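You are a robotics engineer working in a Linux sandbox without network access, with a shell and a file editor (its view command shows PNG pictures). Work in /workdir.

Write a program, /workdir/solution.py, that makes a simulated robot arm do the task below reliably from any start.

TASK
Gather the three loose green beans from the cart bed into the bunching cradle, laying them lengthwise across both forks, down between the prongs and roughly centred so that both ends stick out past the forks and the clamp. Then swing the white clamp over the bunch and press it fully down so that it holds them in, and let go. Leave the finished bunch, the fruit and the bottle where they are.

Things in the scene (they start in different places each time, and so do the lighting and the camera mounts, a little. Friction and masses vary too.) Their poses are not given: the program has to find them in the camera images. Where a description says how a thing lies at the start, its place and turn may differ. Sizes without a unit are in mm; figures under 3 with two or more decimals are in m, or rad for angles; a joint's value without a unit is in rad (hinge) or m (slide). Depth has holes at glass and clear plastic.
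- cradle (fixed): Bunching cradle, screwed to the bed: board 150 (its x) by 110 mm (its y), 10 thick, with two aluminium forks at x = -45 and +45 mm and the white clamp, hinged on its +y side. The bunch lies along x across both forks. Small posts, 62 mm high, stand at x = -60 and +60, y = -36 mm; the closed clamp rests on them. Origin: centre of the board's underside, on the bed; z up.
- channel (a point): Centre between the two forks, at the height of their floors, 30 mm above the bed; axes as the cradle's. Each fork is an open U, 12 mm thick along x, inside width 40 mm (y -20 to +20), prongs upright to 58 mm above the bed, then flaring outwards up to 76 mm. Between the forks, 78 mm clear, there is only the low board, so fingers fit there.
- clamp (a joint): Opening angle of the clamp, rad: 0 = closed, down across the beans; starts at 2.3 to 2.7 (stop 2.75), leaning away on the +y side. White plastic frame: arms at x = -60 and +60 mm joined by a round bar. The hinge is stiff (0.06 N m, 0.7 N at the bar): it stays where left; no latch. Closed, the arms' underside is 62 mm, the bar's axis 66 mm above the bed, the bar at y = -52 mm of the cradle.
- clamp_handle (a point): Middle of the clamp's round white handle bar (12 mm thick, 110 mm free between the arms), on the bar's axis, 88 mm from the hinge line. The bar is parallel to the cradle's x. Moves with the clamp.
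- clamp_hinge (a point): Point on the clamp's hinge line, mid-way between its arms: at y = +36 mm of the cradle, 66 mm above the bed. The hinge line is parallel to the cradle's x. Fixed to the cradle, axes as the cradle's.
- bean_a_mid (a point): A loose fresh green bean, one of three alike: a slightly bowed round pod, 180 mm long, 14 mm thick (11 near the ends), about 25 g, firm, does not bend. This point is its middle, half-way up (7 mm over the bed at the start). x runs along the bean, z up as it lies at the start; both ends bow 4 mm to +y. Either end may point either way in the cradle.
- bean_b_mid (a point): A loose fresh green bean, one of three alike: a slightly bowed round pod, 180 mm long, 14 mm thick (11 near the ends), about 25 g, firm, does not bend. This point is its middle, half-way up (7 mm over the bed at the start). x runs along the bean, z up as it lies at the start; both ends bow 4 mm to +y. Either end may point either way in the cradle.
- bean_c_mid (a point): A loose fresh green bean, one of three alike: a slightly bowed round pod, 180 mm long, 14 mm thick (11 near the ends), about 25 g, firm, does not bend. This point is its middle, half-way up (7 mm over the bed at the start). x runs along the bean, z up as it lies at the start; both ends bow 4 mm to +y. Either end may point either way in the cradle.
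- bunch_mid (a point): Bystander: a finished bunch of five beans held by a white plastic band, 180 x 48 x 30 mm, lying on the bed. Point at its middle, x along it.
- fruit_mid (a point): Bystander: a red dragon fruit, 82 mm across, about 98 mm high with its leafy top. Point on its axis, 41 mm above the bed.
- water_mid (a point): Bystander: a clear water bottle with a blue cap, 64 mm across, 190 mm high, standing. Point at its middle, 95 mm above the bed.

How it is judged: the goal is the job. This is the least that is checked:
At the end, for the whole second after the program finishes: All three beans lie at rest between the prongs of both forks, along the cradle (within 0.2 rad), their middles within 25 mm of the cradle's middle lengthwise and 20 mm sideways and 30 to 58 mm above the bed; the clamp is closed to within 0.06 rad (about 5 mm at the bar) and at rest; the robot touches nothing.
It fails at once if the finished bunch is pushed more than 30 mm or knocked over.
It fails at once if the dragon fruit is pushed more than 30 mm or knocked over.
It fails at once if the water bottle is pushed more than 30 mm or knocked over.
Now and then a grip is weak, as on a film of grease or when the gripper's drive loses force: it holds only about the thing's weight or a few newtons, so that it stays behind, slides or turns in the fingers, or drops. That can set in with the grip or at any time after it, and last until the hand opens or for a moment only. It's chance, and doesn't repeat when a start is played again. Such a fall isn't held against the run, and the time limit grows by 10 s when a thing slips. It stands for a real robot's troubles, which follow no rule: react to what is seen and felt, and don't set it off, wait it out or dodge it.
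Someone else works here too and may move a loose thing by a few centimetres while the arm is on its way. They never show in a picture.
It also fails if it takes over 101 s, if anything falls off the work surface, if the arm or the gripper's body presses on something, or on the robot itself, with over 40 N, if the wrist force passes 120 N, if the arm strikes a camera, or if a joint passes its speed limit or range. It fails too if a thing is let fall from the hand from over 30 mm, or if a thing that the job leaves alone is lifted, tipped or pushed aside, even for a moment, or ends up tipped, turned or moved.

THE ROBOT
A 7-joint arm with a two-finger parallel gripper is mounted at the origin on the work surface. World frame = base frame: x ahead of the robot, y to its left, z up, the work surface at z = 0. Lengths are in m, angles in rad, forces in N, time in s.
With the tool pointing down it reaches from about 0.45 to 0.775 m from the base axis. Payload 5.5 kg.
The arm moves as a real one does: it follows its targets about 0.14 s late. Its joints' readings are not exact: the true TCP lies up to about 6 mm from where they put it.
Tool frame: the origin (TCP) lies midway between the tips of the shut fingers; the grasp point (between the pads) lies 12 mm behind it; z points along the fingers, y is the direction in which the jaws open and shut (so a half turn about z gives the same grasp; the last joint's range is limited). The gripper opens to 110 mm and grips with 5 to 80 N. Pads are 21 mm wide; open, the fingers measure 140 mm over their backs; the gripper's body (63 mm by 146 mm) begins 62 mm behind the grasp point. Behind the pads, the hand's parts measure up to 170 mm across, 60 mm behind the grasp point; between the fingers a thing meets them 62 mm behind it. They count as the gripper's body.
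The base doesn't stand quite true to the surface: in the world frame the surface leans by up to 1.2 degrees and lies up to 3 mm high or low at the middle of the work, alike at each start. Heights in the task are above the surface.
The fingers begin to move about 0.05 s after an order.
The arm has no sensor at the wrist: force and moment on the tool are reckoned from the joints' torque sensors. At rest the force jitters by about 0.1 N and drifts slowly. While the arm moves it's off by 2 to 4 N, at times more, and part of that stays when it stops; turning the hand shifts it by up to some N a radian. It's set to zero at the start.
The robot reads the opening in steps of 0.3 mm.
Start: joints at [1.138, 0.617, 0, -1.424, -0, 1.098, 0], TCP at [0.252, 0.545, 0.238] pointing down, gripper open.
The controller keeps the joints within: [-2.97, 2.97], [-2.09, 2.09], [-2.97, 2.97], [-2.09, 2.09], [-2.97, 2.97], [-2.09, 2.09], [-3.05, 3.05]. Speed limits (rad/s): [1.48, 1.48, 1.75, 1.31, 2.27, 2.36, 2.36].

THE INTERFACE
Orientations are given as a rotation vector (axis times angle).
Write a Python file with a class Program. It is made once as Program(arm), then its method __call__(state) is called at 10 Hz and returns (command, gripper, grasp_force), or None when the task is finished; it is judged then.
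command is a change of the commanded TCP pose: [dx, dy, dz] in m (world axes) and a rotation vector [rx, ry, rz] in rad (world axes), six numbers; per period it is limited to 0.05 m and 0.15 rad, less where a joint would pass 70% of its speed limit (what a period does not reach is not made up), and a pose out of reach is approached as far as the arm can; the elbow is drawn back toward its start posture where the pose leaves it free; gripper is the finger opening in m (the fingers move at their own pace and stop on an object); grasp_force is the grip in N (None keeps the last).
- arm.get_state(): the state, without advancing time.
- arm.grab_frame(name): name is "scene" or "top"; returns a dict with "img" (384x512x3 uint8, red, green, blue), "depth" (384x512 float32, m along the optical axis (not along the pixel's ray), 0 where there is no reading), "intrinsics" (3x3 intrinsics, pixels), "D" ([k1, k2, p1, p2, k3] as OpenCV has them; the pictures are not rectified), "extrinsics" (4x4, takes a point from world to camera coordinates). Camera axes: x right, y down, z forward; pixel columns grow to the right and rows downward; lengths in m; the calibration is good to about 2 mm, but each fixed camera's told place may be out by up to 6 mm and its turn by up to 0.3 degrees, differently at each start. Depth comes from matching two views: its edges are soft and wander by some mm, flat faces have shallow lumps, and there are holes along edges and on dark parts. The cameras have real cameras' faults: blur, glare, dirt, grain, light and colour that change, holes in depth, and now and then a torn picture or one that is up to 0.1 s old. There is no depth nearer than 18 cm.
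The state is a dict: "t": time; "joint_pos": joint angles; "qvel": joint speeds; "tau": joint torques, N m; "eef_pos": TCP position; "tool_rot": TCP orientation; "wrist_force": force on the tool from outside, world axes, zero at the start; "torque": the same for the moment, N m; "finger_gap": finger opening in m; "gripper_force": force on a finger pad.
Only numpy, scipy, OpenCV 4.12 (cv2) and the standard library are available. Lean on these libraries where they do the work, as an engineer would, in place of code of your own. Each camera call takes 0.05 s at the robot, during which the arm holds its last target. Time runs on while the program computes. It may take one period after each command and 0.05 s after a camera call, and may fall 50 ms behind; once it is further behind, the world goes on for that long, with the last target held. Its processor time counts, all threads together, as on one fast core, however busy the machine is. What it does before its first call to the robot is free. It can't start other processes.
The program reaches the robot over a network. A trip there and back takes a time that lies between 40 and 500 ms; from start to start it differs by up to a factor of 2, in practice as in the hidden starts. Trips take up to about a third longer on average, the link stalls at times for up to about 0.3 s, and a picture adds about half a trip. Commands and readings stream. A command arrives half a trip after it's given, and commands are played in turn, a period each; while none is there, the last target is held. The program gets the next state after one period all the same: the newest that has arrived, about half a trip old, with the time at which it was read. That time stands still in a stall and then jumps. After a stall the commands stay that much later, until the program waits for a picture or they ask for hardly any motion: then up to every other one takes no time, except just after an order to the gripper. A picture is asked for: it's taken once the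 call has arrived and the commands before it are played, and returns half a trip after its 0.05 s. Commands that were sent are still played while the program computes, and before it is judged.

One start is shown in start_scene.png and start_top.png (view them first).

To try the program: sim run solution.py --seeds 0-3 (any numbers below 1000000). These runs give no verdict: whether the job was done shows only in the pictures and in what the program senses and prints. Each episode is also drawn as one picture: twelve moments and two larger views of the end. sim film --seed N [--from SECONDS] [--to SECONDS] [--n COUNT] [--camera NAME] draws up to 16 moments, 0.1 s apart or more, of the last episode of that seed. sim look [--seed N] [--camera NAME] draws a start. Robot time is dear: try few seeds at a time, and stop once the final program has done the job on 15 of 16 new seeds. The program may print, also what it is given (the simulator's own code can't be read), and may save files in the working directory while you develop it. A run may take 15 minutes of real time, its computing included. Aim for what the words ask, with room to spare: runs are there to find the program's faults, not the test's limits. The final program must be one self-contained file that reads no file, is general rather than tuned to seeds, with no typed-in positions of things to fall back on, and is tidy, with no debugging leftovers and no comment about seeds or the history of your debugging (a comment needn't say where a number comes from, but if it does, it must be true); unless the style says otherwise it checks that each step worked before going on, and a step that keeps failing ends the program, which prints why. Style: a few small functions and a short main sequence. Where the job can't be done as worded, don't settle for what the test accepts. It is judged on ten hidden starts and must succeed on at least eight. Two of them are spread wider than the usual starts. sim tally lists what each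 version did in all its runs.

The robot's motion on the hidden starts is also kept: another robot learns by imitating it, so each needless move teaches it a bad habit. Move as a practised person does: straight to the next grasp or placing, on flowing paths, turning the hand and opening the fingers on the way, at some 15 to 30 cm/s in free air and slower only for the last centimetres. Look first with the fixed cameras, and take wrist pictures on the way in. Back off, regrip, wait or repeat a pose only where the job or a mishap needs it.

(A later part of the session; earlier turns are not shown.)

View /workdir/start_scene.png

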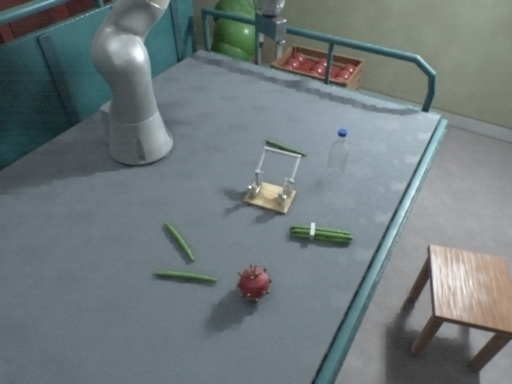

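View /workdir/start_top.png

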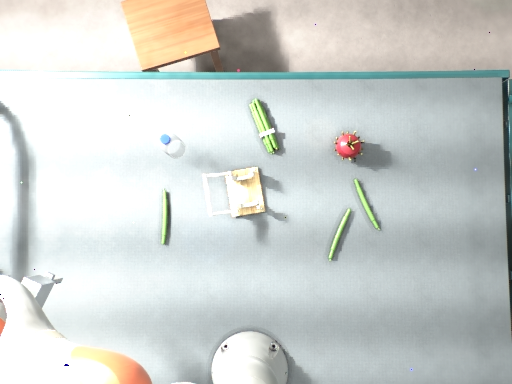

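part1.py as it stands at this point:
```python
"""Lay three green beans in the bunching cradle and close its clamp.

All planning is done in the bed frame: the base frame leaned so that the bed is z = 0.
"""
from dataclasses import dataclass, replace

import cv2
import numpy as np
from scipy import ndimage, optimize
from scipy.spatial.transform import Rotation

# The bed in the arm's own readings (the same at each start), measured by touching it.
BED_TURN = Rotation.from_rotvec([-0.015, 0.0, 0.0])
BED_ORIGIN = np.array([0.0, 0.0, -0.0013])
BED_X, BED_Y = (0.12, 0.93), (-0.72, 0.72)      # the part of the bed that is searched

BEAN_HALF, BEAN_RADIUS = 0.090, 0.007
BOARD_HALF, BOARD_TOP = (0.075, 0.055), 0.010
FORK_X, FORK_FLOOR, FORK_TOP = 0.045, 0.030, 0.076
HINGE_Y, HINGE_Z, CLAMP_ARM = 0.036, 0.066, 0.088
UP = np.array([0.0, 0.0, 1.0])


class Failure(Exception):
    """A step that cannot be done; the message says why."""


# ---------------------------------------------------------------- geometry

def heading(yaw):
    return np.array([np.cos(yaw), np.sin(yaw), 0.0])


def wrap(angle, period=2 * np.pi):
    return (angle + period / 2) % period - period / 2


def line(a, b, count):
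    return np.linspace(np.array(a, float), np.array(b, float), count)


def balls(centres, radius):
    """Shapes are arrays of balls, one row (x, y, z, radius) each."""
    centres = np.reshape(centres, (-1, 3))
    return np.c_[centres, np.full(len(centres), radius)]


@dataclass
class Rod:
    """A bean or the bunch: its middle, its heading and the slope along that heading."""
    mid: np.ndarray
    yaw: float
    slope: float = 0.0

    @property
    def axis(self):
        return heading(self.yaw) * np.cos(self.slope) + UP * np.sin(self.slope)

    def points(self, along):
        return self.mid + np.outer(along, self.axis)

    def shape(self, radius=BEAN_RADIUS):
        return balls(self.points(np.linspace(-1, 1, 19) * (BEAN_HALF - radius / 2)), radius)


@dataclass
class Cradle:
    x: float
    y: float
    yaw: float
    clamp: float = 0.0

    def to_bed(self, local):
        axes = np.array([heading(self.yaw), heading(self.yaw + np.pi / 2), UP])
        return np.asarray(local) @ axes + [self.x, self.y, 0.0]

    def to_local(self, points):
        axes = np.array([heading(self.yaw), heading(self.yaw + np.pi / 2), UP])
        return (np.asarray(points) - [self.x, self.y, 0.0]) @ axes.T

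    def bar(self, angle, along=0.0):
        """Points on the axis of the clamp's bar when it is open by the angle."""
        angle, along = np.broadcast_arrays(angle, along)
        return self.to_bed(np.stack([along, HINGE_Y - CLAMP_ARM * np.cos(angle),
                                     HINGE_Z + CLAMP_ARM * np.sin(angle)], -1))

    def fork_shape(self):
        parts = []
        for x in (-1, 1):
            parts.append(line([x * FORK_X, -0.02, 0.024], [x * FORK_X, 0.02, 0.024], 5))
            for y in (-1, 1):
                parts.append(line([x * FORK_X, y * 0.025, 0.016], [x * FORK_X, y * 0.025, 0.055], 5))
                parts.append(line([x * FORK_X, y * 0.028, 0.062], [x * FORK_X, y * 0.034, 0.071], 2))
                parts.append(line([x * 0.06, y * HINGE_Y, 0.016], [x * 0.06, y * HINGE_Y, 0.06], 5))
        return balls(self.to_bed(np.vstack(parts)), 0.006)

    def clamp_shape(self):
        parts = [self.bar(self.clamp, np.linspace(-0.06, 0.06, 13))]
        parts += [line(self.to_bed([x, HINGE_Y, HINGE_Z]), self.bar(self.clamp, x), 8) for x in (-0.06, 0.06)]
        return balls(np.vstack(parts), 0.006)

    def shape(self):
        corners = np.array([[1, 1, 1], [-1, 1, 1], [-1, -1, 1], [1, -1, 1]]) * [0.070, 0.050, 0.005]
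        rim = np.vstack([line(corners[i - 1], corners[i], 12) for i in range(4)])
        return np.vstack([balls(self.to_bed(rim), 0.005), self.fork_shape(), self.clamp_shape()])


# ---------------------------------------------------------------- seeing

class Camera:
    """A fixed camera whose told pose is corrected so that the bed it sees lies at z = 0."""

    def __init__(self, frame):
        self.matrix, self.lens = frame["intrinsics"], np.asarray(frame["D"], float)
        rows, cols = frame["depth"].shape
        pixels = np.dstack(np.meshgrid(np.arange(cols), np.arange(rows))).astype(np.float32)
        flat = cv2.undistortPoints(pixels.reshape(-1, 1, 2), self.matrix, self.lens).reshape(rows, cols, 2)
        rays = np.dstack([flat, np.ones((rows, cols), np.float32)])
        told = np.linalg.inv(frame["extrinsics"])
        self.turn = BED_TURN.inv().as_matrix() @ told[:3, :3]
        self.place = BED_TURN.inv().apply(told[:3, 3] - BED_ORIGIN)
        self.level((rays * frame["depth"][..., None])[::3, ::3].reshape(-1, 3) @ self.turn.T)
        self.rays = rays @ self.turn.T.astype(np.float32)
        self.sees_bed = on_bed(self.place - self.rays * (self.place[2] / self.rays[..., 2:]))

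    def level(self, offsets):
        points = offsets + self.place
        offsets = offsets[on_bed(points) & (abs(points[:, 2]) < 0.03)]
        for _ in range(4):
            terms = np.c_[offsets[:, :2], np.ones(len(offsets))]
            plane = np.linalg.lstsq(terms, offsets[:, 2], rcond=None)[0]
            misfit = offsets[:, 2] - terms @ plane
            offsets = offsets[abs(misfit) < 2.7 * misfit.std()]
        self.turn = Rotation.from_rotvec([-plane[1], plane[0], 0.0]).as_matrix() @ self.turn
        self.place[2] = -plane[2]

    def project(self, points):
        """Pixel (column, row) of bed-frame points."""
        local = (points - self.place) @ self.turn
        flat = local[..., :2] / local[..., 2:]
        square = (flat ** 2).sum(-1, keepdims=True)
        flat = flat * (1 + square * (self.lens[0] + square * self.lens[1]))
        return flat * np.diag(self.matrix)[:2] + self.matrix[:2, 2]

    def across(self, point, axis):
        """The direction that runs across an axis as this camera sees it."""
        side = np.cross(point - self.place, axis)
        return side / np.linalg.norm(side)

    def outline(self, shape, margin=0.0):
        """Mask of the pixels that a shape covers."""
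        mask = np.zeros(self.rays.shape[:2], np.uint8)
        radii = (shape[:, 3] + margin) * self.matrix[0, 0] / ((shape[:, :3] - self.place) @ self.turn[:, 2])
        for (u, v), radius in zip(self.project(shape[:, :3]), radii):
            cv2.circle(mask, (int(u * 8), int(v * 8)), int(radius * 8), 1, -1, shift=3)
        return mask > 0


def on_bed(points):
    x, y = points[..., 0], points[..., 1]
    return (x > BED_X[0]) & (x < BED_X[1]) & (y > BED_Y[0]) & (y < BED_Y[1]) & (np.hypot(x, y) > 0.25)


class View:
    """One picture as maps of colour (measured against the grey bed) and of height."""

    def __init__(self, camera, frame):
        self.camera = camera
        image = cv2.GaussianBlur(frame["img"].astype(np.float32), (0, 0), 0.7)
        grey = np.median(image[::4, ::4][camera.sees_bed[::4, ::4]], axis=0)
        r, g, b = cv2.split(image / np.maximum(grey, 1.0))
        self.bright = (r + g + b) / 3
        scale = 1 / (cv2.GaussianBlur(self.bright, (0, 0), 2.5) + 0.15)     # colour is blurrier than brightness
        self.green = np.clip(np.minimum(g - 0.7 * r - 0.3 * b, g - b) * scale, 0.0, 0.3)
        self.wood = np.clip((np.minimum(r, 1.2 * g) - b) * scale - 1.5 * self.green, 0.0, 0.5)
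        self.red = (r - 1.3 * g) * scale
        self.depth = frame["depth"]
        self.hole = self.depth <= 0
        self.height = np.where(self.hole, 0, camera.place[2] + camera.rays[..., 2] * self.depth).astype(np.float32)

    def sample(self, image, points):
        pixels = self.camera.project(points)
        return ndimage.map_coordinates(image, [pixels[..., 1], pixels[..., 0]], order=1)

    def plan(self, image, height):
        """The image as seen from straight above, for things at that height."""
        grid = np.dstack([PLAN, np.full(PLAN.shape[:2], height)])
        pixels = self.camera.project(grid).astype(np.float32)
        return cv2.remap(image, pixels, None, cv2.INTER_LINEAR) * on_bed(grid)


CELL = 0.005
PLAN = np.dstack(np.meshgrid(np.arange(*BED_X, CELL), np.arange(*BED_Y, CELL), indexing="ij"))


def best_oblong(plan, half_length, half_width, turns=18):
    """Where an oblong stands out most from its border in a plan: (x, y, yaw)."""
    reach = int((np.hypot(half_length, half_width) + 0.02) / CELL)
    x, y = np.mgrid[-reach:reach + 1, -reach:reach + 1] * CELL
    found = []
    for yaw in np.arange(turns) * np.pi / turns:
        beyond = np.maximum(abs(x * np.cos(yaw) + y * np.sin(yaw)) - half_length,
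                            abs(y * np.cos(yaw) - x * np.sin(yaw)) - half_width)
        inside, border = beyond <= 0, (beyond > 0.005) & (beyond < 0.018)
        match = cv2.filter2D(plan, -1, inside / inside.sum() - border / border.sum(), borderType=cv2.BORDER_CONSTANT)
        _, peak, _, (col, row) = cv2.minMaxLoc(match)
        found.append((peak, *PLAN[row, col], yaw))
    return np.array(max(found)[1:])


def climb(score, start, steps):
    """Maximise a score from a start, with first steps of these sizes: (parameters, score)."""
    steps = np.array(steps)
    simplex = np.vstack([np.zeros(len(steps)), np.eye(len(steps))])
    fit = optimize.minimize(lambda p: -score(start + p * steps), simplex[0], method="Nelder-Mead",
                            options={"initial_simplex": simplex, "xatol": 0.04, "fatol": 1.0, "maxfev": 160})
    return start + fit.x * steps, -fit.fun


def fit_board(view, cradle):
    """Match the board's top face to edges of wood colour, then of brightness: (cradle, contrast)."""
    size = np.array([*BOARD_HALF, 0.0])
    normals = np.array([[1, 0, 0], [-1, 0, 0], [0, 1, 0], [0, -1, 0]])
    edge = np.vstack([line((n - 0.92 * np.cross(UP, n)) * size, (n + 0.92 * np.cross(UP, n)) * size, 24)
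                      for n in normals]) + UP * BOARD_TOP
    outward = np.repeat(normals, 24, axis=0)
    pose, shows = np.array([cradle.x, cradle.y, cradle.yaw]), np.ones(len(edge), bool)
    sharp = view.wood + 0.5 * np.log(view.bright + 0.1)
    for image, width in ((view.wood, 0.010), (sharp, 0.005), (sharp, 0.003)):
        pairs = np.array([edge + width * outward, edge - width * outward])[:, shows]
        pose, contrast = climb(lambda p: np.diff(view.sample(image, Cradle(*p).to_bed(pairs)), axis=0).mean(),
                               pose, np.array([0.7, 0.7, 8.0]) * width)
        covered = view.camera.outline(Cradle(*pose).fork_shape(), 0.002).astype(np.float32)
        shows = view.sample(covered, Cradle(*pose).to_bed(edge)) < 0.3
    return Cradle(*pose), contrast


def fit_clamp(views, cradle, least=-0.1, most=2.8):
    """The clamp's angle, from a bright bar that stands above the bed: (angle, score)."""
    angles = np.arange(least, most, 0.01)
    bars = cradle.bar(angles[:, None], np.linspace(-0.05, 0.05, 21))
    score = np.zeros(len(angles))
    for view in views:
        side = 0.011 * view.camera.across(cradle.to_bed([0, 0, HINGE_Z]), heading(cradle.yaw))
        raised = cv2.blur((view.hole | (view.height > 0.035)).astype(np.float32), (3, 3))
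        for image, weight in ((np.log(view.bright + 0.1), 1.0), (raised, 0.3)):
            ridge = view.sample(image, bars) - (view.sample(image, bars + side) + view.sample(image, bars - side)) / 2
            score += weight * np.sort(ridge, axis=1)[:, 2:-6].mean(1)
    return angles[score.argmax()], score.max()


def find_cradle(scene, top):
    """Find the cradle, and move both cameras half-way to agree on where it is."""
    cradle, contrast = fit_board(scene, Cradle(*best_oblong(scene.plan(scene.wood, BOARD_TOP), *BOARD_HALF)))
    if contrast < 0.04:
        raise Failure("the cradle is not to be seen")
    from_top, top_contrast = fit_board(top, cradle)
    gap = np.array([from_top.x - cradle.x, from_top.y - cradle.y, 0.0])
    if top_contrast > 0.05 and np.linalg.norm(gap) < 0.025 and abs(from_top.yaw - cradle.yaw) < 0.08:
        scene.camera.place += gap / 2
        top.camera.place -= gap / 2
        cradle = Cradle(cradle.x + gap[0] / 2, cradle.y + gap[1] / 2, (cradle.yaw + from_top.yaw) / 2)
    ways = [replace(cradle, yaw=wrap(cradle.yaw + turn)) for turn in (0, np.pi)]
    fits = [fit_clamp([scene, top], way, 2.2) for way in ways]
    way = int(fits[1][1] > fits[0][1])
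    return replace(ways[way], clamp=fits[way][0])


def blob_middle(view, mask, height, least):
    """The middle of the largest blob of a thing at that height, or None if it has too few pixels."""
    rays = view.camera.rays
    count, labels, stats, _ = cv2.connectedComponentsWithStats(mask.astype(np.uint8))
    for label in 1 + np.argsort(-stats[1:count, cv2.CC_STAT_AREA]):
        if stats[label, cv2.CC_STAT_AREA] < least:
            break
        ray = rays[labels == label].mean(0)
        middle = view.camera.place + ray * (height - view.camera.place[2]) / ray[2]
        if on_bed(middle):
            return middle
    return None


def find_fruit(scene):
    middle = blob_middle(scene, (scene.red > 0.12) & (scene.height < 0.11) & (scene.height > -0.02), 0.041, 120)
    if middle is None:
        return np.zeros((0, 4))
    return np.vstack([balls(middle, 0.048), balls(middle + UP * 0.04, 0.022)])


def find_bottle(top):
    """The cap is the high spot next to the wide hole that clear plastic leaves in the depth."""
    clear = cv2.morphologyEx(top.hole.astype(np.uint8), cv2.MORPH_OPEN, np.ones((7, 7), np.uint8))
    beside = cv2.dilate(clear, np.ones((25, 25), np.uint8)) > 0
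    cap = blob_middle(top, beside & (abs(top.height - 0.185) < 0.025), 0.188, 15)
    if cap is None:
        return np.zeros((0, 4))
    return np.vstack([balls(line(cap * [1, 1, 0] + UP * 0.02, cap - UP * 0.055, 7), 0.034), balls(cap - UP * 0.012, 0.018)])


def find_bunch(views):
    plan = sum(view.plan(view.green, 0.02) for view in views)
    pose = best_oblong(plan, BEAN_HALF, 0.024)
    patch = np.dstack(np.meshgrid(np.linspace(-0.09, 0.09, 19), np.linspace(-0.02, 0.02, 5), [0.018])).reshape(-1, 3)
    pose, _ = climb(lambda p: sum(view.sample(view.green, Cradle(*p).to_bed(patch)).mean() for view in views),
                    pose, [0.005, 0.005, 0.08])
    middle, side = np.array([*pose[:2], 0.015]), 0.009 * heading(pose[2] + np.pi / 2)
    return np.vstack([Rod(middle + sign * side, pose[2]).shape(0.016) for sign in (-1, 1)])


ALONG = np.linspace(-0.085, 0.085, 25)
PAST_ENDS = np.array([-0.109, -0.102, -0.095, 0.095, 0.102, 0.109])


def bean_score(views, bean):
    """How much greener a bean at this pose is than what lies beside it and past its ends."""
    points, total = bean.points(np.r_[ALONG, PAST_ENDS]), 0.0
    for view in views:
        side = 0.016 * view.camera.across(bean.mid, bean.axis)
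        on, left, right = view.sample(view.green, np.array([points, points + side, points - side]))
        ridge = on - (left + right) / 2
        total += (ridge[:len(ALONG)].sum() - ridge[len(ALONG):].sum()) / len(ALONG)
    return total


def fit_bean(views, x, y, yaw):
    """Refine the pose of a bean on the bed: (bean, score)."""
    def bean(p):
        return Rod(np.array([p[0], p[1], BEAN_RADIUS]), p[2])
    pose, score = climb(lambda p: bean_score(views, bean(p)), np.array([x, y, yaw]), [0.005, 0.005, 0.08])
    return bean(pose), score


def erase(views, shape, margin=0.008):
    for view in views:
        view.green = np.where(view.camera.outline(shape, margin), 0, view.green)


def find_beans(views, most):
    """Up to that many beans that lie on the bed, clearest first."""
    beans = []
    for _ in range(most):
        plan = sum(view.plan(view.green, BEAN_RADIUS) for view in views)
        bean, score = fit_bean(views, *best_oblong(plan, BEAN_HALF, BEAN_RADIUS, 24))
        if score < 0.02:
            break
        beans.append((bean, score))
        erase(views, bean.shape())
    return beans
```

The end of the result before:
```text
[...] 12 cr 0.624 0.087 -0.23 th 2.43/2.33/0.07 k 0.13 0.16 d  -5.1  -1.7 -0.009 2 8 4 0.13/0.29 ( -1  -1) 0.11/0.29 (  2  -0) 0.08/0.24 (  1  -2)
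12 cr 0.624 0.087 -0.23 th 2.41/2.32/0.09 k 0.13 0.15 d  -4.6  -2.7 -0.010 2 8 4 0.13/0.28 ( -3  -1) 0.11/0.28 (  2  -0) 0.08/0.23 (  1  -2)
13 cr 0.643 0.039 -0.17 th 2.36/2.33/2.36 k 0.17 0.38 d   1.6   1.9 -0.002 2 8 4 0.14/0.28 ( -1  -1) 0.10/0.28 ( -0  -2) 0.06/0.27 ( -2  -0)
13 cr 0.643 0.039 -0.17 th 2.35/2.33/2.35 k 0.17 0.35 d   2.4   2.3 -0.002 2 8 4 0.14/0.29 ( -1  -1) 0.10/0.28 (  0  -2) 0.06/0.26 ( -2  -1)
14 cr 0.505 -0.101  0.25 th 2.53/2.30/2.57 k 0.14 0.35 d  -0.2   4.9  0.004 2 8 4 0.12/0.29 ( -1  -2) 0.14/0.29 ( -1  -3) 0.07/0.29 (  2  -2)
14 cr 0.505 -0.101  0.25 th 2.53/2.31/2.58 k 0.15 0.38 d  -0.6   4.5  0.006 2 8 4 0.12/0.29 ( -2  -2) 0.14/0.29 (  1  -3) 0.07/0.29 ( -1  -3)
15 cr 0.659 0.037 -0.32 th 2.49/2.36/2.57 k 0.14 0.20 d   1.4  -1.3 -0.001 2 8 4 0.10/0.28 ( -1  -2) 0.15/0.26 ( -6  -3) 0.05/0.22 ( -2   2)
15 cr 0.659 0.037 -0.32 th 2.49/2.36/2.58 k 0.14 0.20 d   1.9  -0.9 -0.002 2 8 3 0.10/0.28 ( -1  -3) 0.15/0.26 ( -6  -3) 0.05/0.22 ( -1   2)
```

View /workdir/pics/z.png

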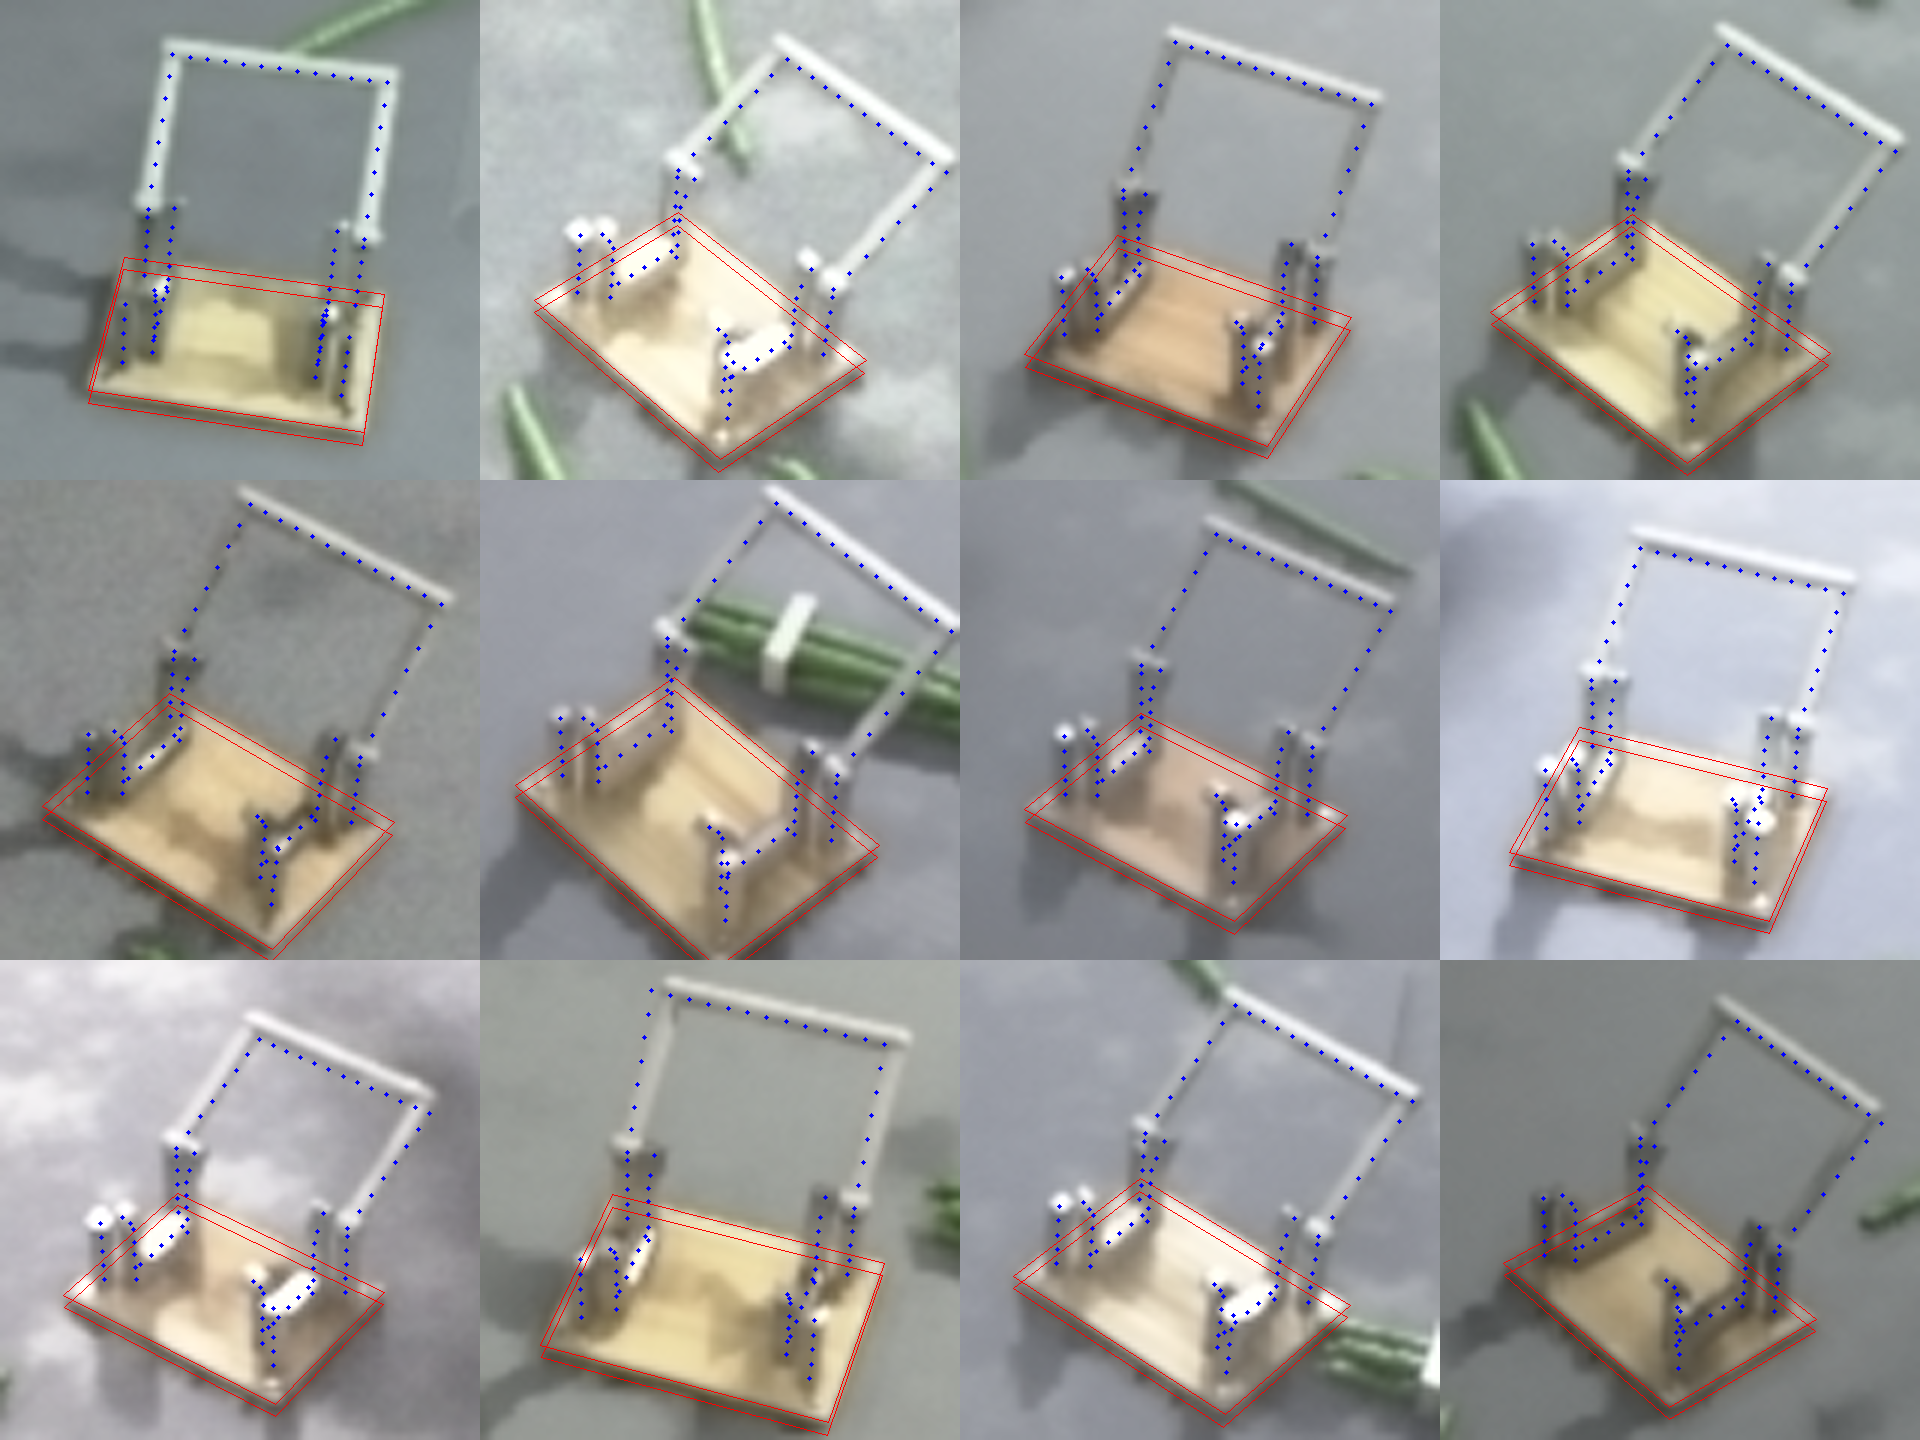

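```bash
cd /workdir; python3 - <<'E'
s=open('part1.py').read()
s=s.replace("BED_X, BED_Y = (0.12, 0.93), (-0.72, 0.72) ","BED_X, BED_Y = (0.15, 0.92), (-0.70, 0.68) ")
s=s.replace("""        self.depth = frame["depth"]
        self.hole = self.depth <= 0
        self.height = np.where(self.hole, 0, camera.place[2] + camera.rays[..., 2] * self.depth).astype(np.float32)
""","""        self.hole = frame["depth"] <= 0
        self.height = np.where(self.hole, 0, camera.place[2] + camera.rays[..., 2] * frame["depth"]).astype(np.float32)
        self.hidden = np.zeros_like(self.green)

    def hide(self, mask):
        \"\"\"Mark pixels that can tell nothing about a bean.\"\"\"
        self.green = np.where(mask, 0, self.green)
        self.hidden = np.maximum(self.hidden, mask)
""")
a=s.index("def fit_clamp"); b=s.index("def blob_middle")
s=s[:a]+'''def fit_clamp(view, cradle, least, most):
    """The clamp's angle, from a bright bar that stands above the bed: (angle, score)."""
    angles = np.arange(least, most, 0.01)
    bars = cradle.bar(angles[:, None], np.linspace(-0.045, 0.045, 19))
    side = 0.011 * view.camera.across(cradle.to_bed([0, 0, HINGE_Z]), heading(cradle.yaw))
    on, left, right = view.sample(np.log(view.bright + 0.1), np.array([bars, bars + side, bars - side]))
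    raised = cv2.GaussianBlur((view.hole | (view.height > 0.035)).astype(np.float32), (0, 0), 2)
    score = view.sample(raised, bars).mean(1) + 0.3 * (on - (left + right) / 2).mean(1)
    return angles[score.argmax()], score.max()


def find_cradle(scene, top):
    """Find the cradle, and move both cameras half-way to agree on where it is."""
    cradle, contrast = fit_board(scene, Cradle(*best_oblong(scene.plan(scene.wood, BOARD_TOP), *BOARD_HALF)))
    if contrast < 0.05:
        raise Failure("the cradle is not to be seen")
    from_top, top_contrast = fit_board(top, cradle)
    gap = np.array([from_top.x - cradle.x, from_top.y - cradle.y, 0.0])
    if top_contrast > 0.07 and np.linalg.norm(gap) < 0.025 and abs(from_top.yaw - cradle.yaw) < 0.08:
        scene.camera.place += gap / 2
        top.camera.place -= gap / 2
        cradle = Cradle(cradle.x + gap[0] / 2, cradle.y + gap[1] / 2, (cradle.yaw + from_top.yaw) / 2)
    ways = [replace(cradle, yaw=wrap(cradle.yaw + turn)) for turn in (0, np.pi)]
    fits = [fit_clamp(top, way, 2.3, 2.71) for way in ways]
    way = int(fits[1][1] > fits[0][1])
    return replace(ways[way], clamp=fits[way][0])


'''+s[b:]
a=s.index("def bean_score")
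s=s[:a]+'''def bean_score(views, bean):
    """How much greener a bean at this pose is than what lies beside it and past its ends."""
    points, total = bean.points(np.r_[ALONG, PAST_ENDS]), 0.0
    for view in views:
        side = 0.016 * view.camera.across(bean.mid, bean.axis)
        on, left, right = view.sample(view.green, np.array([points, points + side, points - side]))
        ridge, shows = on - (left + right) / 2, 1 - view.sample(view.hidden, points)
        usual = max((ridge * shows)[:len(ALONG)].sum() / max(shows[:len(ALONG)].sum(), 10), 0)
        ridge = ridge * shows + (1 - shows) * usual / 2
        total += (ridge[:len(ALONG)].sum() - ridge[len(ALONG):].sum()) / len(ALONG)
    return total


def fit_bean(views, x, y, yaw):
    """Refine the pose of a bean on the bed: (bean, score)."""
    def bean(p):
        return Rod(np.array([p[0], p[1], BEAN_RADIUS]), p[2])
    pose, score = climb(lambda p: bean_score(views, bean(p)), np.array([x, y, yaw]), [0.005, 0.005, 0.08])
    return bean(pose), score


def hide_shape(views, shape, margin=0.012):
    for view in views:
        view.hide(view.camera.outline(shape, margin))


def find_beans(views, most):
    """Up to that many beans that lie on the bed, clearest first."""
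    beans = []
    for _ in range(most):
        plan = sum(view.plan(view.green, BEAN_RADIUS) for view in views)
        bean, score = fit_bean(views, *best_oblong(plan, BEAN_HALF, BEAN_RADIUS))
        print('   bean?', bean.mid[:2].round(3), round(bean.yaw, 2), round(score, 3))  #DBG
        if score < 0.018:
            break
        beans.append(bean)
        hide_shape(views, bean.shape())
    return beans


def fit_held_bean(view, grip, pose):
    """Where the bean in the fingers appears: (shift of the grip along it, slope, sideways error, score)."""
    def score(p):
        bean = replace(grip, shift=p[0], lean=grip.lean + p[1]).bean(pose)
        return bean_score([view], replace(bean, mid=bean.mid + p[2] * heading(pose[3] + np.pi / 2)))
    starts = [np.array([grip.shift, slope, side]) for slope in np.linspace(-0.6, 0.6, 9) for side in (-0.008, 0, 0.008)]
    found, best = climb(score, max(starts, key=score), [0.006, 0.05, 0.003])
    return *found, best
'''
open('part1.py','w').write(s)
E
cat > part2.py <<'E'


# ---------------------------------------------------------------- planning
# A hand pose is (x, y, z, yaw, lean): the TCP, the heading across the jaws, the tilt towards that heading.

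FREE_SPEED, NEAR_SPEED, TURN_SPEED = 0.28, 0.06, 1.3
NEAREST, FARTHEST = 0.43, 0.785     # reach of the wrist from the base axis
HAND_LENGTH = 0.284                 # from the TCP to the wrist
TIP_CLEARANCE = 0.0025              # of the fingertips over the bed
LOOK_HEIGHT = 0.105                 # of the fingertips while a picture is taken past them
BEAN_FORCE, BAR_FORCE = 15.0, 8.0
SLOTS = ((-0.008, 0.039), (0.008, 0.052), (0.0, 0.0525))     # (y, z) in the cradle where each bean is let go


@dataclass
class Grip:
    """How a bean is held: how far from its middle, the hand's lean when it is level, the opening used."""
    shift: float
    lean: float
    opening: float

    @property
    def rise(self):
        """Height of the bean's axis over the TCP."""
        return BEAN_RADIUS - TIP_CLEARANCE - 0.0105 * abs(np.sin(self.lean))

    def pose(self, mid, yaw):
        """The hand's pose for a level bean."""
        return np.r_[mid + self.shift * heading(yaw) - self.rise * UP, yaw, self.lean]

    def bean(self, pose):
        bean = Rod(pose[:3] + self.rise * UP, pose[3], self.lean - pose[4])
        return replace(bean, mid=bean.points([-self.shift])[0])


def hand_turn(poses):
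    return Rotation.from_euler("ZY", np.asarray(poses)[..., 3:5])


def wrist_at(poses):
    return poses[..., :3] + hand_turn(poses).apply(HAND_LENGTH * UP)


def reachable(pose):
    return NEAREST - 0.015 < np.hypot(*wrist_at(pose)[:2]) < FARTHEST


def clearance(poses, opening, obstacles, carrying=False):
    """Least distance from the hand to the obstacles at each pose."""
    poses = np.atleast_2d(poses)
    local = (obstacles[:, :3] - poses[:, None, :3]) @ hand_turn(poses).as_matrix()
    x, y, z = abs(local[..., 0]), abs(local[..., 1]), local[..., 2]
    parts = [(0.0105, opening / 2 + 0.015, 0.0), (0.0315, 0.073, 0.072), (0.055, 0.073, 0.15), (0.085, 0.085, 0.21)]
    if carrying:
        parts.append((BEAN_HALF + 0.015, 0.012, -0.005))
    distance = np.min([np.maximum(x - half_x, 0) ** 2 + np.maximum(y - half_y, 0) ** 2 + np.maximum(low - z, 0) ** 2
                       for half_x, half_y, low in parts], axis=0) ** 0.5
    return (distance - obstacles[:, 3]).min(1)


def nearest_yaw(yaw, start_yaw, place):
    """Of the headings that give the same grasp, the nearest that the last joint allows."""
    options = start_yaw + wrap(yaw - start_yaw, np.pi) + np.array([0, -np.pi, np.pi])
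    barred = abs(options - np.arctan2(place[1], place[0])) > 2.7
    return options[np.argmin(abs(options - start_yaw) + 10 * barred)]


def slot_pose(cradle, slot, grip, start_yaw):
    mid = cradle.to_bed([0.0, *SLOTS[slot]])
    return grip.pose(mid, nearest_yaw(cradle.yaw, start_yaw, mid))


def plan_grip(bean, yaw, cradle, slot, obstacles):
    """The plainest grip that leaves the hand room at the bean and in the cradle: (grip, room)."""
    grips = [Grip(shift, lean, opening) for shift in (0, -0.01, 0.01, -0.02, 0.02)
             for lean in (0, -0.2, 0.2, -0.4, 0.4) for opening in (0.06, 0.045, 0.032)
             if abs(shift + 0.04 * lean) < 0.021]
    forks, options = cradle.fork_shape(), []
    obstacles = np.vstack([obstacles[np.linalg.norm(obstacles[:, :2] - bean.mid[:2], axis=1) < 0.22], [0, 0, 0, 0.1]])
    for grip in grips:
        pose = grip.pose(bean.mid, yaw)
        room = clearance(pose, grip.opening, obstacles)[0]
        if room > 0.015 and reachable(pose) and grip is grips[0]:
            return grip, room
        room = min(room, 0.008 + clearance(slot_pose(cradle, slot, grip, yaw), 0.03, forks)[0])
        cost = 0.15 * abs(grip.shift) + 0.012 * abs(grip.lean) - 0.2 * grip.opening - min(room, 0.015)
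        options.append((cost + (not reachable(pose)), grip, room if reachable(pose) else -1.0))
    return min(options, key=lambda option: option[0])[1:]


def plan_route(start, goal, opening, obstacles, carrying=False):
    """Poses from start to goal: straight seen from above, and as low an arch as clears the obstacles."""
    route = line(start, goal, 17)
    reach = np.hypot(*wrist_at(route)[:, :2].T)
    route[1:-1, :2] *= np.maximum(NEAREST / reach, 1)[1:-1, None]
    levels = np.arange(0.045, 0.28, 0.012)
    trials = np.repeat(route[:, None], len(levels), axis=1)
    trials[..., 2] = levels
    blocked = clearance(trials.reshape(-1, 5), opening, obstacles, carrying).reshape(len(route), -1) < 0.025
    needed = np.where(blocked, levels + 0.012, levels[0]).max(1)
    needed[[0, -1]] = np.maximum(needed[[0, -1]], [start[2], goal[2]])
    route[:, 2] = needed
    for i in range(len(route)):
        for j in range(i + 2, len(route)):
            route[i:j + 1, 2] = np.maximum(route[i:j + 1, 2], np.linspace(needed[i], needed[j], j - i + 1))
    return np.vstack([route, goal])


def joint_travel(poses):
    """Rough angles of the base, shoulder, elbow, wrist and last joints, in seconds at full speed."""
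    wrist = wrist_at(poses) - 0.36 * UP
    azimuth, span = np.arctan2(wrist[:, 1], wrist[:, 0]), np.linalg.norm(wrist, axis=1)
    elbow = np.arccos(np.clip((span ** 2 - 0.42 ** 2 - 0.40 ** 2) / (2 * 0.42 * 0.40), -1, 1))
    shoulder = np.arccos(wrist[:, 2] / span) - elbow / 2
    return np.c_[azimuth, shoulder, elbow, shoulder + elbow, azimuth - poses[:, 3]] / [1.48, 1.48, 1.31, 2.36, 2.36]


def timed(poses, speeds):
    """One pose per period along a polyline, within the speed limits and with its corners rounded."""
    steps = np.diff(poses, axis=0)
    seconds = np.max([np.linalg.norm(steps[:, :3], axis=1) / speeds, np.hypot(*steps[:, 3:].T) / TURN_SPEED,
                      abs(np.diff(joint_travel(poses), axis=0)).max(1) / 0.55], axis=0)
    clock = np.r_[0, np.cumsum(seconds + 1e-6)]
    ticks = np.linspace(0, clock[-1], int(np.ceil(clock[-1] / 0.1)) + 1)
    samples = np.column_stack([np.interp(ticks, clock, column) for column in poses.T])
    padded = np.pad(samples, ((2, 2), (0, 0)), mode="edge")
    return ndimage.convolve1d(padded, np.array([1, 3, 4, 3, 1]) / 12, axis=0, mode="nearest")[1:]


# ---------------------------------------------------------------- moving

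class Robot:
    """The arm and its cameras. Methods that take time are generators of commands."""

    def __init__(self, arm):
        self.arm, self.cameras = arm, {}
        self.state = arm.get_state()
        self.opening, self.force = self.state["finger_gap"], BEAN_FORCE
        self.position, self.turn = self.state["eef_pos"].copy(), Rotation.from_rotvec(self.state["tool_rot"])
        jaws = (BED_TURN.inv() * self.turn).apply([0, 1, 0])
        self.pose = np.r_[self.measured(), np.arctan2(-jaws[0], jaws[1]), 0.0]

    def measured(self):
        return BED_TURN.inv().apply(self.state["eef_pos"] - BED_ORIGIN)

    def look(self, name):
        frame = self.arm.grab_frame(name)
        self.state = self.arm.get_state()
        if name not in self.cameras:
            self.cameras[name] = Camera(frame)
        return View(self.cameras[name], frame)

    def command(self, pose):
        position = BED_TURN.apply(pose[:3]) + BED_ORIGIN
        turn = BED_TURN * hand_turn(pose) * Rotation.from_rotvec([0, np.pi, 0])
        change = np.r_[position - self.position, (turn * self.turn.inv()).as_rotvec()]
        self.pose, self.position, self.turn = pose, position, turn
        return change, self.opening, self.force

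    def play(self, poses, stop=None):
        """Run through the poses; brake and return False if the stop condition comes true."""
        for i, pose in enumerate(poses):
            yield self.command(pose)
            if stop and stop():
                if i + 1 < len(poses):
                    yield self.command((pose + poses[i + 1]) / 2)
                return False
        return True

    def move(self, route, stop=None, gently=0.0):
        """Follow a route, the last stretch of the given length slowly."""
        poses = np.vstack([self.pose, route])
        speeds = np.full(len(poses) - 1, FREE_SPEED)
        if gently:
            share = min(gently / max(np.linalg.norm(poses[-1, :3] - poses[-2, :3]), 1e-6), 1.0)
            poses = np.insert(poses, -1, poses[-1] + share * (poses[-2] - poses[-1]), axis=0)
            speeds = np.r_[speeds, NEAR_SPEED]
        return (yield from self.play(timed(poses, speeds), stop))

    def wait(self, done, periods=15):
        for _ in range(periods):
            if done():
                return True
            yield self.command(self.pose)
        return done()

    def catch_up(self):
        """Make sure the arm is where it was sent; if motion was lost on the way, go on from where it is."""
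        self.state = self.arm.get_state()
        print('   lag', ((self.state['eef_pos'] - self.position) * 1e3).round(1))  #DBG
        if not (yield from self.wait(lambda: np.linalg.norm(self.state["eef_pos"] - self.position) < 0.0015, 8)):
            print('   RESYNC')  #DBG
            self.position, self.turn = self.state["eef_pos"].copy(), Rotation.from_rotvec(self.state["tool_rot"])
            self.pose = np.r_[self.measured(), self.pose[3:]]

    def grip(self, force):
        """Close the fingers; True if they stop on something thin."""
        self.opening, self.force = 0.0, force
        yield from self.wait(lambda: self.empty() or (self.state["finger_gap"] < 0.018
                                                      and self.state["gripper_force"] > 0.4 * force))
        return not self.empty()

    def release(self, opening):
        self.opening = opening
        yield from self.wait(lambda: self.state["finger_gap"] > 0.017)

    def empty(self):
        return self.state["finger_gap"] < 0.007


# ---------------------------------------------------------------- the job

class Job:
    def __init__(self, robot):
        self.robot = robot
        views = scene, top = robot.look("scene"), robot.look("top")
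        self.cradle = find_cradle(scene, top)
        self.fruit, self.bottle, self.bunch = find_fruit(scene), find_bottle(top), find_bunch(views)
        hide_shape(views, self.bunch)
        self.loose = find_beans(views, 3)
        self.side_errors = []
        print(self.cradle)  #DBG
        if len(self.loose) < 3:
            raise Failure("only %d loose beans are to be seen" % len(self.loose))

    @property
    def target(self):
        """The cradle as the arm must aim for it, after what the held beans showed of the camera's error."""
        x, y, _ = self.cradle.to_bed([0, -np.mean(self.side_errors or [0]), 0])
        return replace(self.cradle, x=x, y=y)

    def obstacles(self, but=None):
        beans = [bean.shape() for bean in self.loose if bean is not but]
        return np.vstack([self.cradle.shape(), self.fruit, self.bottle, self.bunch, *beans])

    def travel(self, goal, carrying=False):
        robot = self.robot
        route = plan_route(robot.pose, goal, max(robot.opening, 0.03), self.obstacles(), carrying)
        return (yield from robot.move(route, robot.empty if carrying else None))

    def channel(self):
        return np.vstack([balls(self.cradle.to_bed(line([-0.1, y, z], [0.1, y, z], 21)), 0.008)
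                          for y in (-0.013, 0.0, 0.013) for z in (0.037, 0.05)])

    def look_for_beans(self):
        view = self.robot.look("scene")
        hide_shape([view], np.vstack([self.bunch, self.channel()]))
        view.hide((view.height > 0.04) & (view.green < 0.03))
        print('   fruit', find_fruit(view)[:1].round(3), self.fruit[:1].round(3))  #DBG
        for seen in find_beans([view], len(self.loose)):
            known = min(self.loose, key=lambda bean: np.linalg.norm(bean.mid - seen.mid))
            offset = seen.mid - known.mid
            print('   offset', (offset * 1e3).round(1), round(wrap(seen.yaw - known.yaw, np.pi), 2))  #DBG
            if np.linalg.norm(offset) < 0.1 and (abs(offset @ known.axis) > 0.012 or abs(np.cross(offset, known.axis)[2]) > 0.005
                                                 or abs(wrap(seen.yaw - known.yaw, np.pi)) > 0.08):
                known.mid, known.yaw = seen.mid, seen.yaw

    def aim(self, bean, slot):
        yaw = nearest_yaw(bean.yaw, self.robot.pose[3], bean.mid)
        grip, room = plan_grip(bean, yaw, self.cradle, slot, self.obstacles(but=bean))
        print('  ', grip, 'room %.3f' % room)  #DBG
        self.robot.opening = grip.opening
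        return grip, grip.pose(bean.mid, yaw)

    def pick(self, bean, slot):
        robot = self.robot
        grip, pose = self.aim(bean, slot)
        yield from self.travel(above(pose, LOOK_HEIGHT))
        self.look_for_beans()
        grip, pose = self.aim(bean, slot)
        yield from robot.catch_up()
        yield from robot.move([above(pose, 0.06), pose], gently=0.012)
        held = yield from robot.grip(BEAN_FORCE)
        return grip if held else None

    def lay(self, grip, slot):
        robot = self.robot
        pose = slot_pose(self.target, slot, grip, robot.pose[3])
        if not (yield from self.travel(np.r_[pose[:2], LOOK_HEIGHT, pose[3:]], carrying=True)):
            return False
        view = robot.look("scene")
        hide_shape([view], np.vstack([self.bunch, self.channel()]))
        shift, slope, side, score = fit_held_bean(view, grip, np.r_[robot.measured(), robot.pose[3:]])
        side *= np.cos(robot.pose[3] - self.cradle.yaw)
        print('   held shift %.1f slope %.3f side %.1f score %.3f' % (shift * 1e3, slope, side * 1e3, score), robot.state['finger_gap'])  #DBG
        if score > 0.03:
            self.side_errors.append(side)
            grip = replace(grip, shift=shift, lean=grip.lean + slope * (abs(slope) > 0.08))
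        yield from robot.catch_up()
        pose = slot_pose(self.target, slot, grip, robot.pose[3])
        if not (yield from robot.move([np.r_[pose[:2], 0.085, pose[3:]], pose], robot.empty, gently=0.02)):
            return False
        yield from robot.release(0.028)
        return True

    def close_clamp(self):
        robot, cradle = self.robot, self.target
        yaw = nearest_yaw(cradle.yaw, robot.pose[3], cradle.to_bed([0, 0, 0]))
        def swing(angles, along, lean):
            tips = cradle.bar(angles, along) - hand_turn([yaw, 0, 0, yaw, lean]).apply(0.012 * UP)
            return np.c_[tips, np.tile([yaw, lean], (len(tips), 1))]
        bystanders = np.vstack([self.fruit, self.bottle, self.bunch])
        def cost(option):
            poses = swing(np.linspace(cradle.clamp, 0, 10), *option)
            room = clearance(poses, 0.045, bystanders).min()
            return 0.05 * abs(option[0]) + 0.01 * abs(option[1]) - min(room, 0.02) + (not all(map(reachable, poses)))
        option = min([(along, lean) for along in (0, -0.015, 0.015, -0.03, 0.03) for lean in (0, -0.2, 0.2, -0.4, 0.4)], key=cost)
        print('   clamp', option, cost(option))  #DBG
        pose = swing([cradle.clamp], *option)[0]
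        robot.opening = 0.045
        yield from self.travel(above(pose, pose[2] + 0.045))
        robot.look("scene")
        yield from robot.catch_up()
        yield from robot.move([pose])
        yield from robot.grip(BAR_FORCE)
        share = np.linspace(0, 1, int(cradle.clamp / 0.12) + 6)[1:]
        angles = cradle.clamp - (cradle.clamp + 0.05) * share ** 2 * (3 - 2 * share)
        yield from robot.play(swing(angles, *option))
        yield from robot.wait(lambda: abs(robot.measured()[2] - robot.pose[2]) < 0.001, 5)
        yield from robot.release(0.03)
        yield from robot.move([above(robot.pose, 0.13)])
        view = robot.look("scene")
        print('   closed?', fit_clamp(view, self.cradle, -0.2, 1.5))  #DBG


def above(pose, height):
    """The pose drawn back along the fingers until the TCP is at that height."""
    back = hand_turn(pose).apply(UP)
    return np.r_[pose[:3] + back * (height - pose[2]) / back[2], pose[3:]]


def bunch_beans(robot):
    job = Job(robot)
    for slot in range(3):
        bean = min(job.loose, key=lambda bean: np.linalg.norm(bean.mid - robot.pose[:3]))
        grip = yield from job.pick(bean, slot)
        if not grip:
            raise Failure("missed")
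        job.loose = [other for other in job.loose if other is not bean]
        if not (yield from job.lay(grip, slot)):
            robot.look("scene"); robot.look("top")
            raise Failure("dropped")
    yield from job.close_clamp()


class Program:
    def __init__(self, arm):
        self.robot = Robot(arm)
        self.commands = bunch_beans(self.robot)

    def __call__(self, state):
        self.robot.state = state
        try:
            return next(self.commands, None)
        except Failure as failure:
            print("Stopped:", failure)
            return None
E
cat > logtail.py <<'E'


import pickle as _pk, time as _tm, os as _os
_P = Program
class _Arm:
    def __init__(s, arm, out): s.arm, s.out = arm, out
    def get_state(s): return s.arm.get_state()
    def grab_frame(s, n):
        f = s.arm.grab_frame(n); st = s.arm.get_state()
        _pk.dump(('frame', n, dict(f), st), s.out); s.out.flush(); print('%.1f look' % st['t'], n)
        return f
class Program(_P):
    def __init__(s, arm):
        name = '/workdir/log/run_%d.pkl' % (_tm.time_ns() // 1000 % 10**10); print(name)
        s.out = open(name, 'wb'); super().__init__(_Arm(arm, s.out))
    def __call__(s, st):
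        c = super().__call__(st)
        _pk.dump(('step', st, c, s.robot.pose, s.robot.position), s.out); s.out.flush()
        return c
E
cat part1.py part2.py logtail.py > dev.py; sim run dev.py --seeds 0-1
```

```text
seed 0: ran (31.22 s, 0.71 s of it while the program computed)
  peaks (forces smoothed over 0.04 s; joint_speed as a share of its limit): {'wrist_N': 23.96, 'joint_speed': 0.49}
  printed:
    /workdir/log/run_1676997793.pkl
    0.2 look scene
    0.4 look top
       bean? [ 0.574 -0.39 ] 0.86 0.359
       bean? [ 0.647 -0.115] 2.49 0.276
       bean? [0.555 0.235] 2.22 0.109
    Cradle(x=np.float64(0.6458229701140862), y=np.float64(0.03268071803283801), yaw=np.float64(-0.3410982300654304), clamp=np.float64(2.709999999999991))
       Grip(shift=0, lean=0, opening=0.06) room 0.060
    3.1 look scene
       fruit [[ 0.74  -0.273  0.041  0.048]] [[ 0.739 -0.271  0.041  0.048]]
       bean? [ 0.573 -0.39 ] 0.87 0.128
       bean? [ 0.647 -0.114] 2.48 0.097
       bean? [0.555 0.235] 2.22 0.046
       offset [-0.5  0.7  0. ] 0.01
       offset [-0.2  0.2  0. ] -0.01
       offset [0.1 0.2 0. ] 0.01
       Grip(shift=0, lean=0, opening=0.06) room 0.060
       lag [-0.2  0.2  0. ]
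    7.9 look scene
       held shift -0.1 slope 0.140 side -0.7 score 0.036 0.013515000000000001
       lag [-0.3  0.6  0.5]
       Grip(shift=0, lean=0, opening=0.06) room 0.020
    10.6 look scene
       fruit [[ 0.74  -0.274  0.041  0.048]] [[ 0.739 -0.271  0.041  0.048]]
       bean? [ 0.572 -0.391] 0.86 0.131
       bean? [ 0.647 -0.115] 2.49 0.084
       offset [-1.7 -0.2  0. ] -0.0
       offset [-0.1 -0.5  0. ] 0.0
       Grip(shift=0, lean=0, opening=0.06) room 0.020
       lag [-0.   0.3 -0. ]
    13.7 look scene
       held shift -13.8 slope -0.093 side -2.7 score 0.031 0.013515000000000001
       lag [-0.1 -1.5  0.6]
       Grip(shift=0, lean=0, opening=0.06) room 0.123
    17.6 look scene
       fruit [[ 0.739 -0.271  0.041  0.048]] [[ 0.739 -0.271  0.041  0.048]]
       bean? [ 0.572 -0.39 ] 0.87 0.129
       offset [-1.5 -0.1  0. ] 0.0
       Grip(shift=0, lean=0, opening=0.06) room 0.123
       lag [ 0.1  0.8 -0. ]
    21.5 look scene
       held shift -1.9 slope 0.120 side -5.4 score 0.041 0.013515000000000001
       lag [-0.3 -1.7  0.6]
       clamp (0, 0) -0.02
    24.6 look scene
       lag [-0.5 -1.1  0.2]
    29.8 look scene
       closed? (np.float64(0.08000000000000024), np.float32(1.0964583))
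seed 1: ran (30.83 s, 0.72 s of it while the program computed)
  peaks (forces smoothed over 0.04 s; joint_speed as a share of its limit): {'wrist_N': 25.95, 'joint_speed': 0.46}
  printed:
    /workdir/log/run_1676998195.pkl
    0.1 look scene
    0.3 look top
       bean? [ 0.492 -0.309] 0.76 0.414
       bean? [ 0.525 -0.429] 1.62 0.406
       bean? [0.579 0.383] 1.1 0.343
    Cradle(x=np.float64(0.6342139939638545), y=np.float64(0.0584541742584842), yaw=np.float64(0.3161696396540181), clamp=np.float64(2.429999999999997))
       Grip(shift=0, lean=0, opening=0.06) room 0.096
    2.7 look scene
       fruit [[ 0.749 -0.252  0.041  0.048]] [[ 0.749 -0.253  0.041  0.048]]
       bean? [ 0.49 -0.31] 0.76 0.126
       bean? [ 0.523 -0.43 ] 1.63 0.123
       bean? [0.584 0.399] 1.16 0.059
       offset [-1.9 -1.   0. ] -0.0
       offset [-1.7 -0.7  0. ] 0.0
       offset [ 5.  15.6  0. ] 0.06
       Grip(shift=0, lean=0, opening=0.06) room 0.528
       lag [-0.2  0.1  0.1]
    6.8 look scene
       held shift 18.2 slope -0.001 side 5.9 score 0.059 0.013515000000000001
       lag [-0.3  1.4  1.9]
       Grip(shift=0.02, lean=0, opening=0.06) room 0.006
    10.2 look scene
       fruit [[ 0.749 -0.253  0.041  0.048]] [[ 0.749 -0.253  0.041  0.048]]
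       bean? [ 0.523 -0.428] 1.63 0.129
       bean? [ 0.491 -0.308] 0.76 0.127
       offset [-2.1  1.   0. ] 0.01
       offset [-0.6  0.1  0. ] 0.0
       Grip(shift=0.02, lean=0, opening=0.06) room 0.006
       lag [ 0.2  0.5 -0. ]
    13.8 look scene
       held shift 19.1 slope 0.010 side -1.7 score 0.079 0.013515000000000001
       lag [-0.9 -2.   0.8]
       Grip(shift=0, lean=0, opening=0.06) room 0.497
    17.7 look scene
       fruit [[ 0.749 -0.253  0.041  0.048]] [[ 0.749 -0.253  0.041  0.048]]
       bean? [ 0.523 -0.429] 1.63 0.126
       offset [-1.8 -0.6  0. ] 0.0
       Grip(shift=0, lean=0, opening=0.06) room 0.497
       lag [ 0.2  1.  -0. ]
    21.8 look scene
       held shift 4.6 slope 0.008 side 0.8 score 0.076 0.013515000000000001
       lag [-0.6 -2.2  0.7]
       clamp (0, 0) -0.02
    24.3 look scene
       lag [ 0.6 -1.4  0.4]
    29.5 look scene
       closed? (np.float64(0.08000000000000024), np.float32(1.1058018))
seed 0 drawn, picture: /workdir/pics/film_23_0.png
seed 1 drawn, picture: /workdir/pics/film_23_1.png
2 run
```

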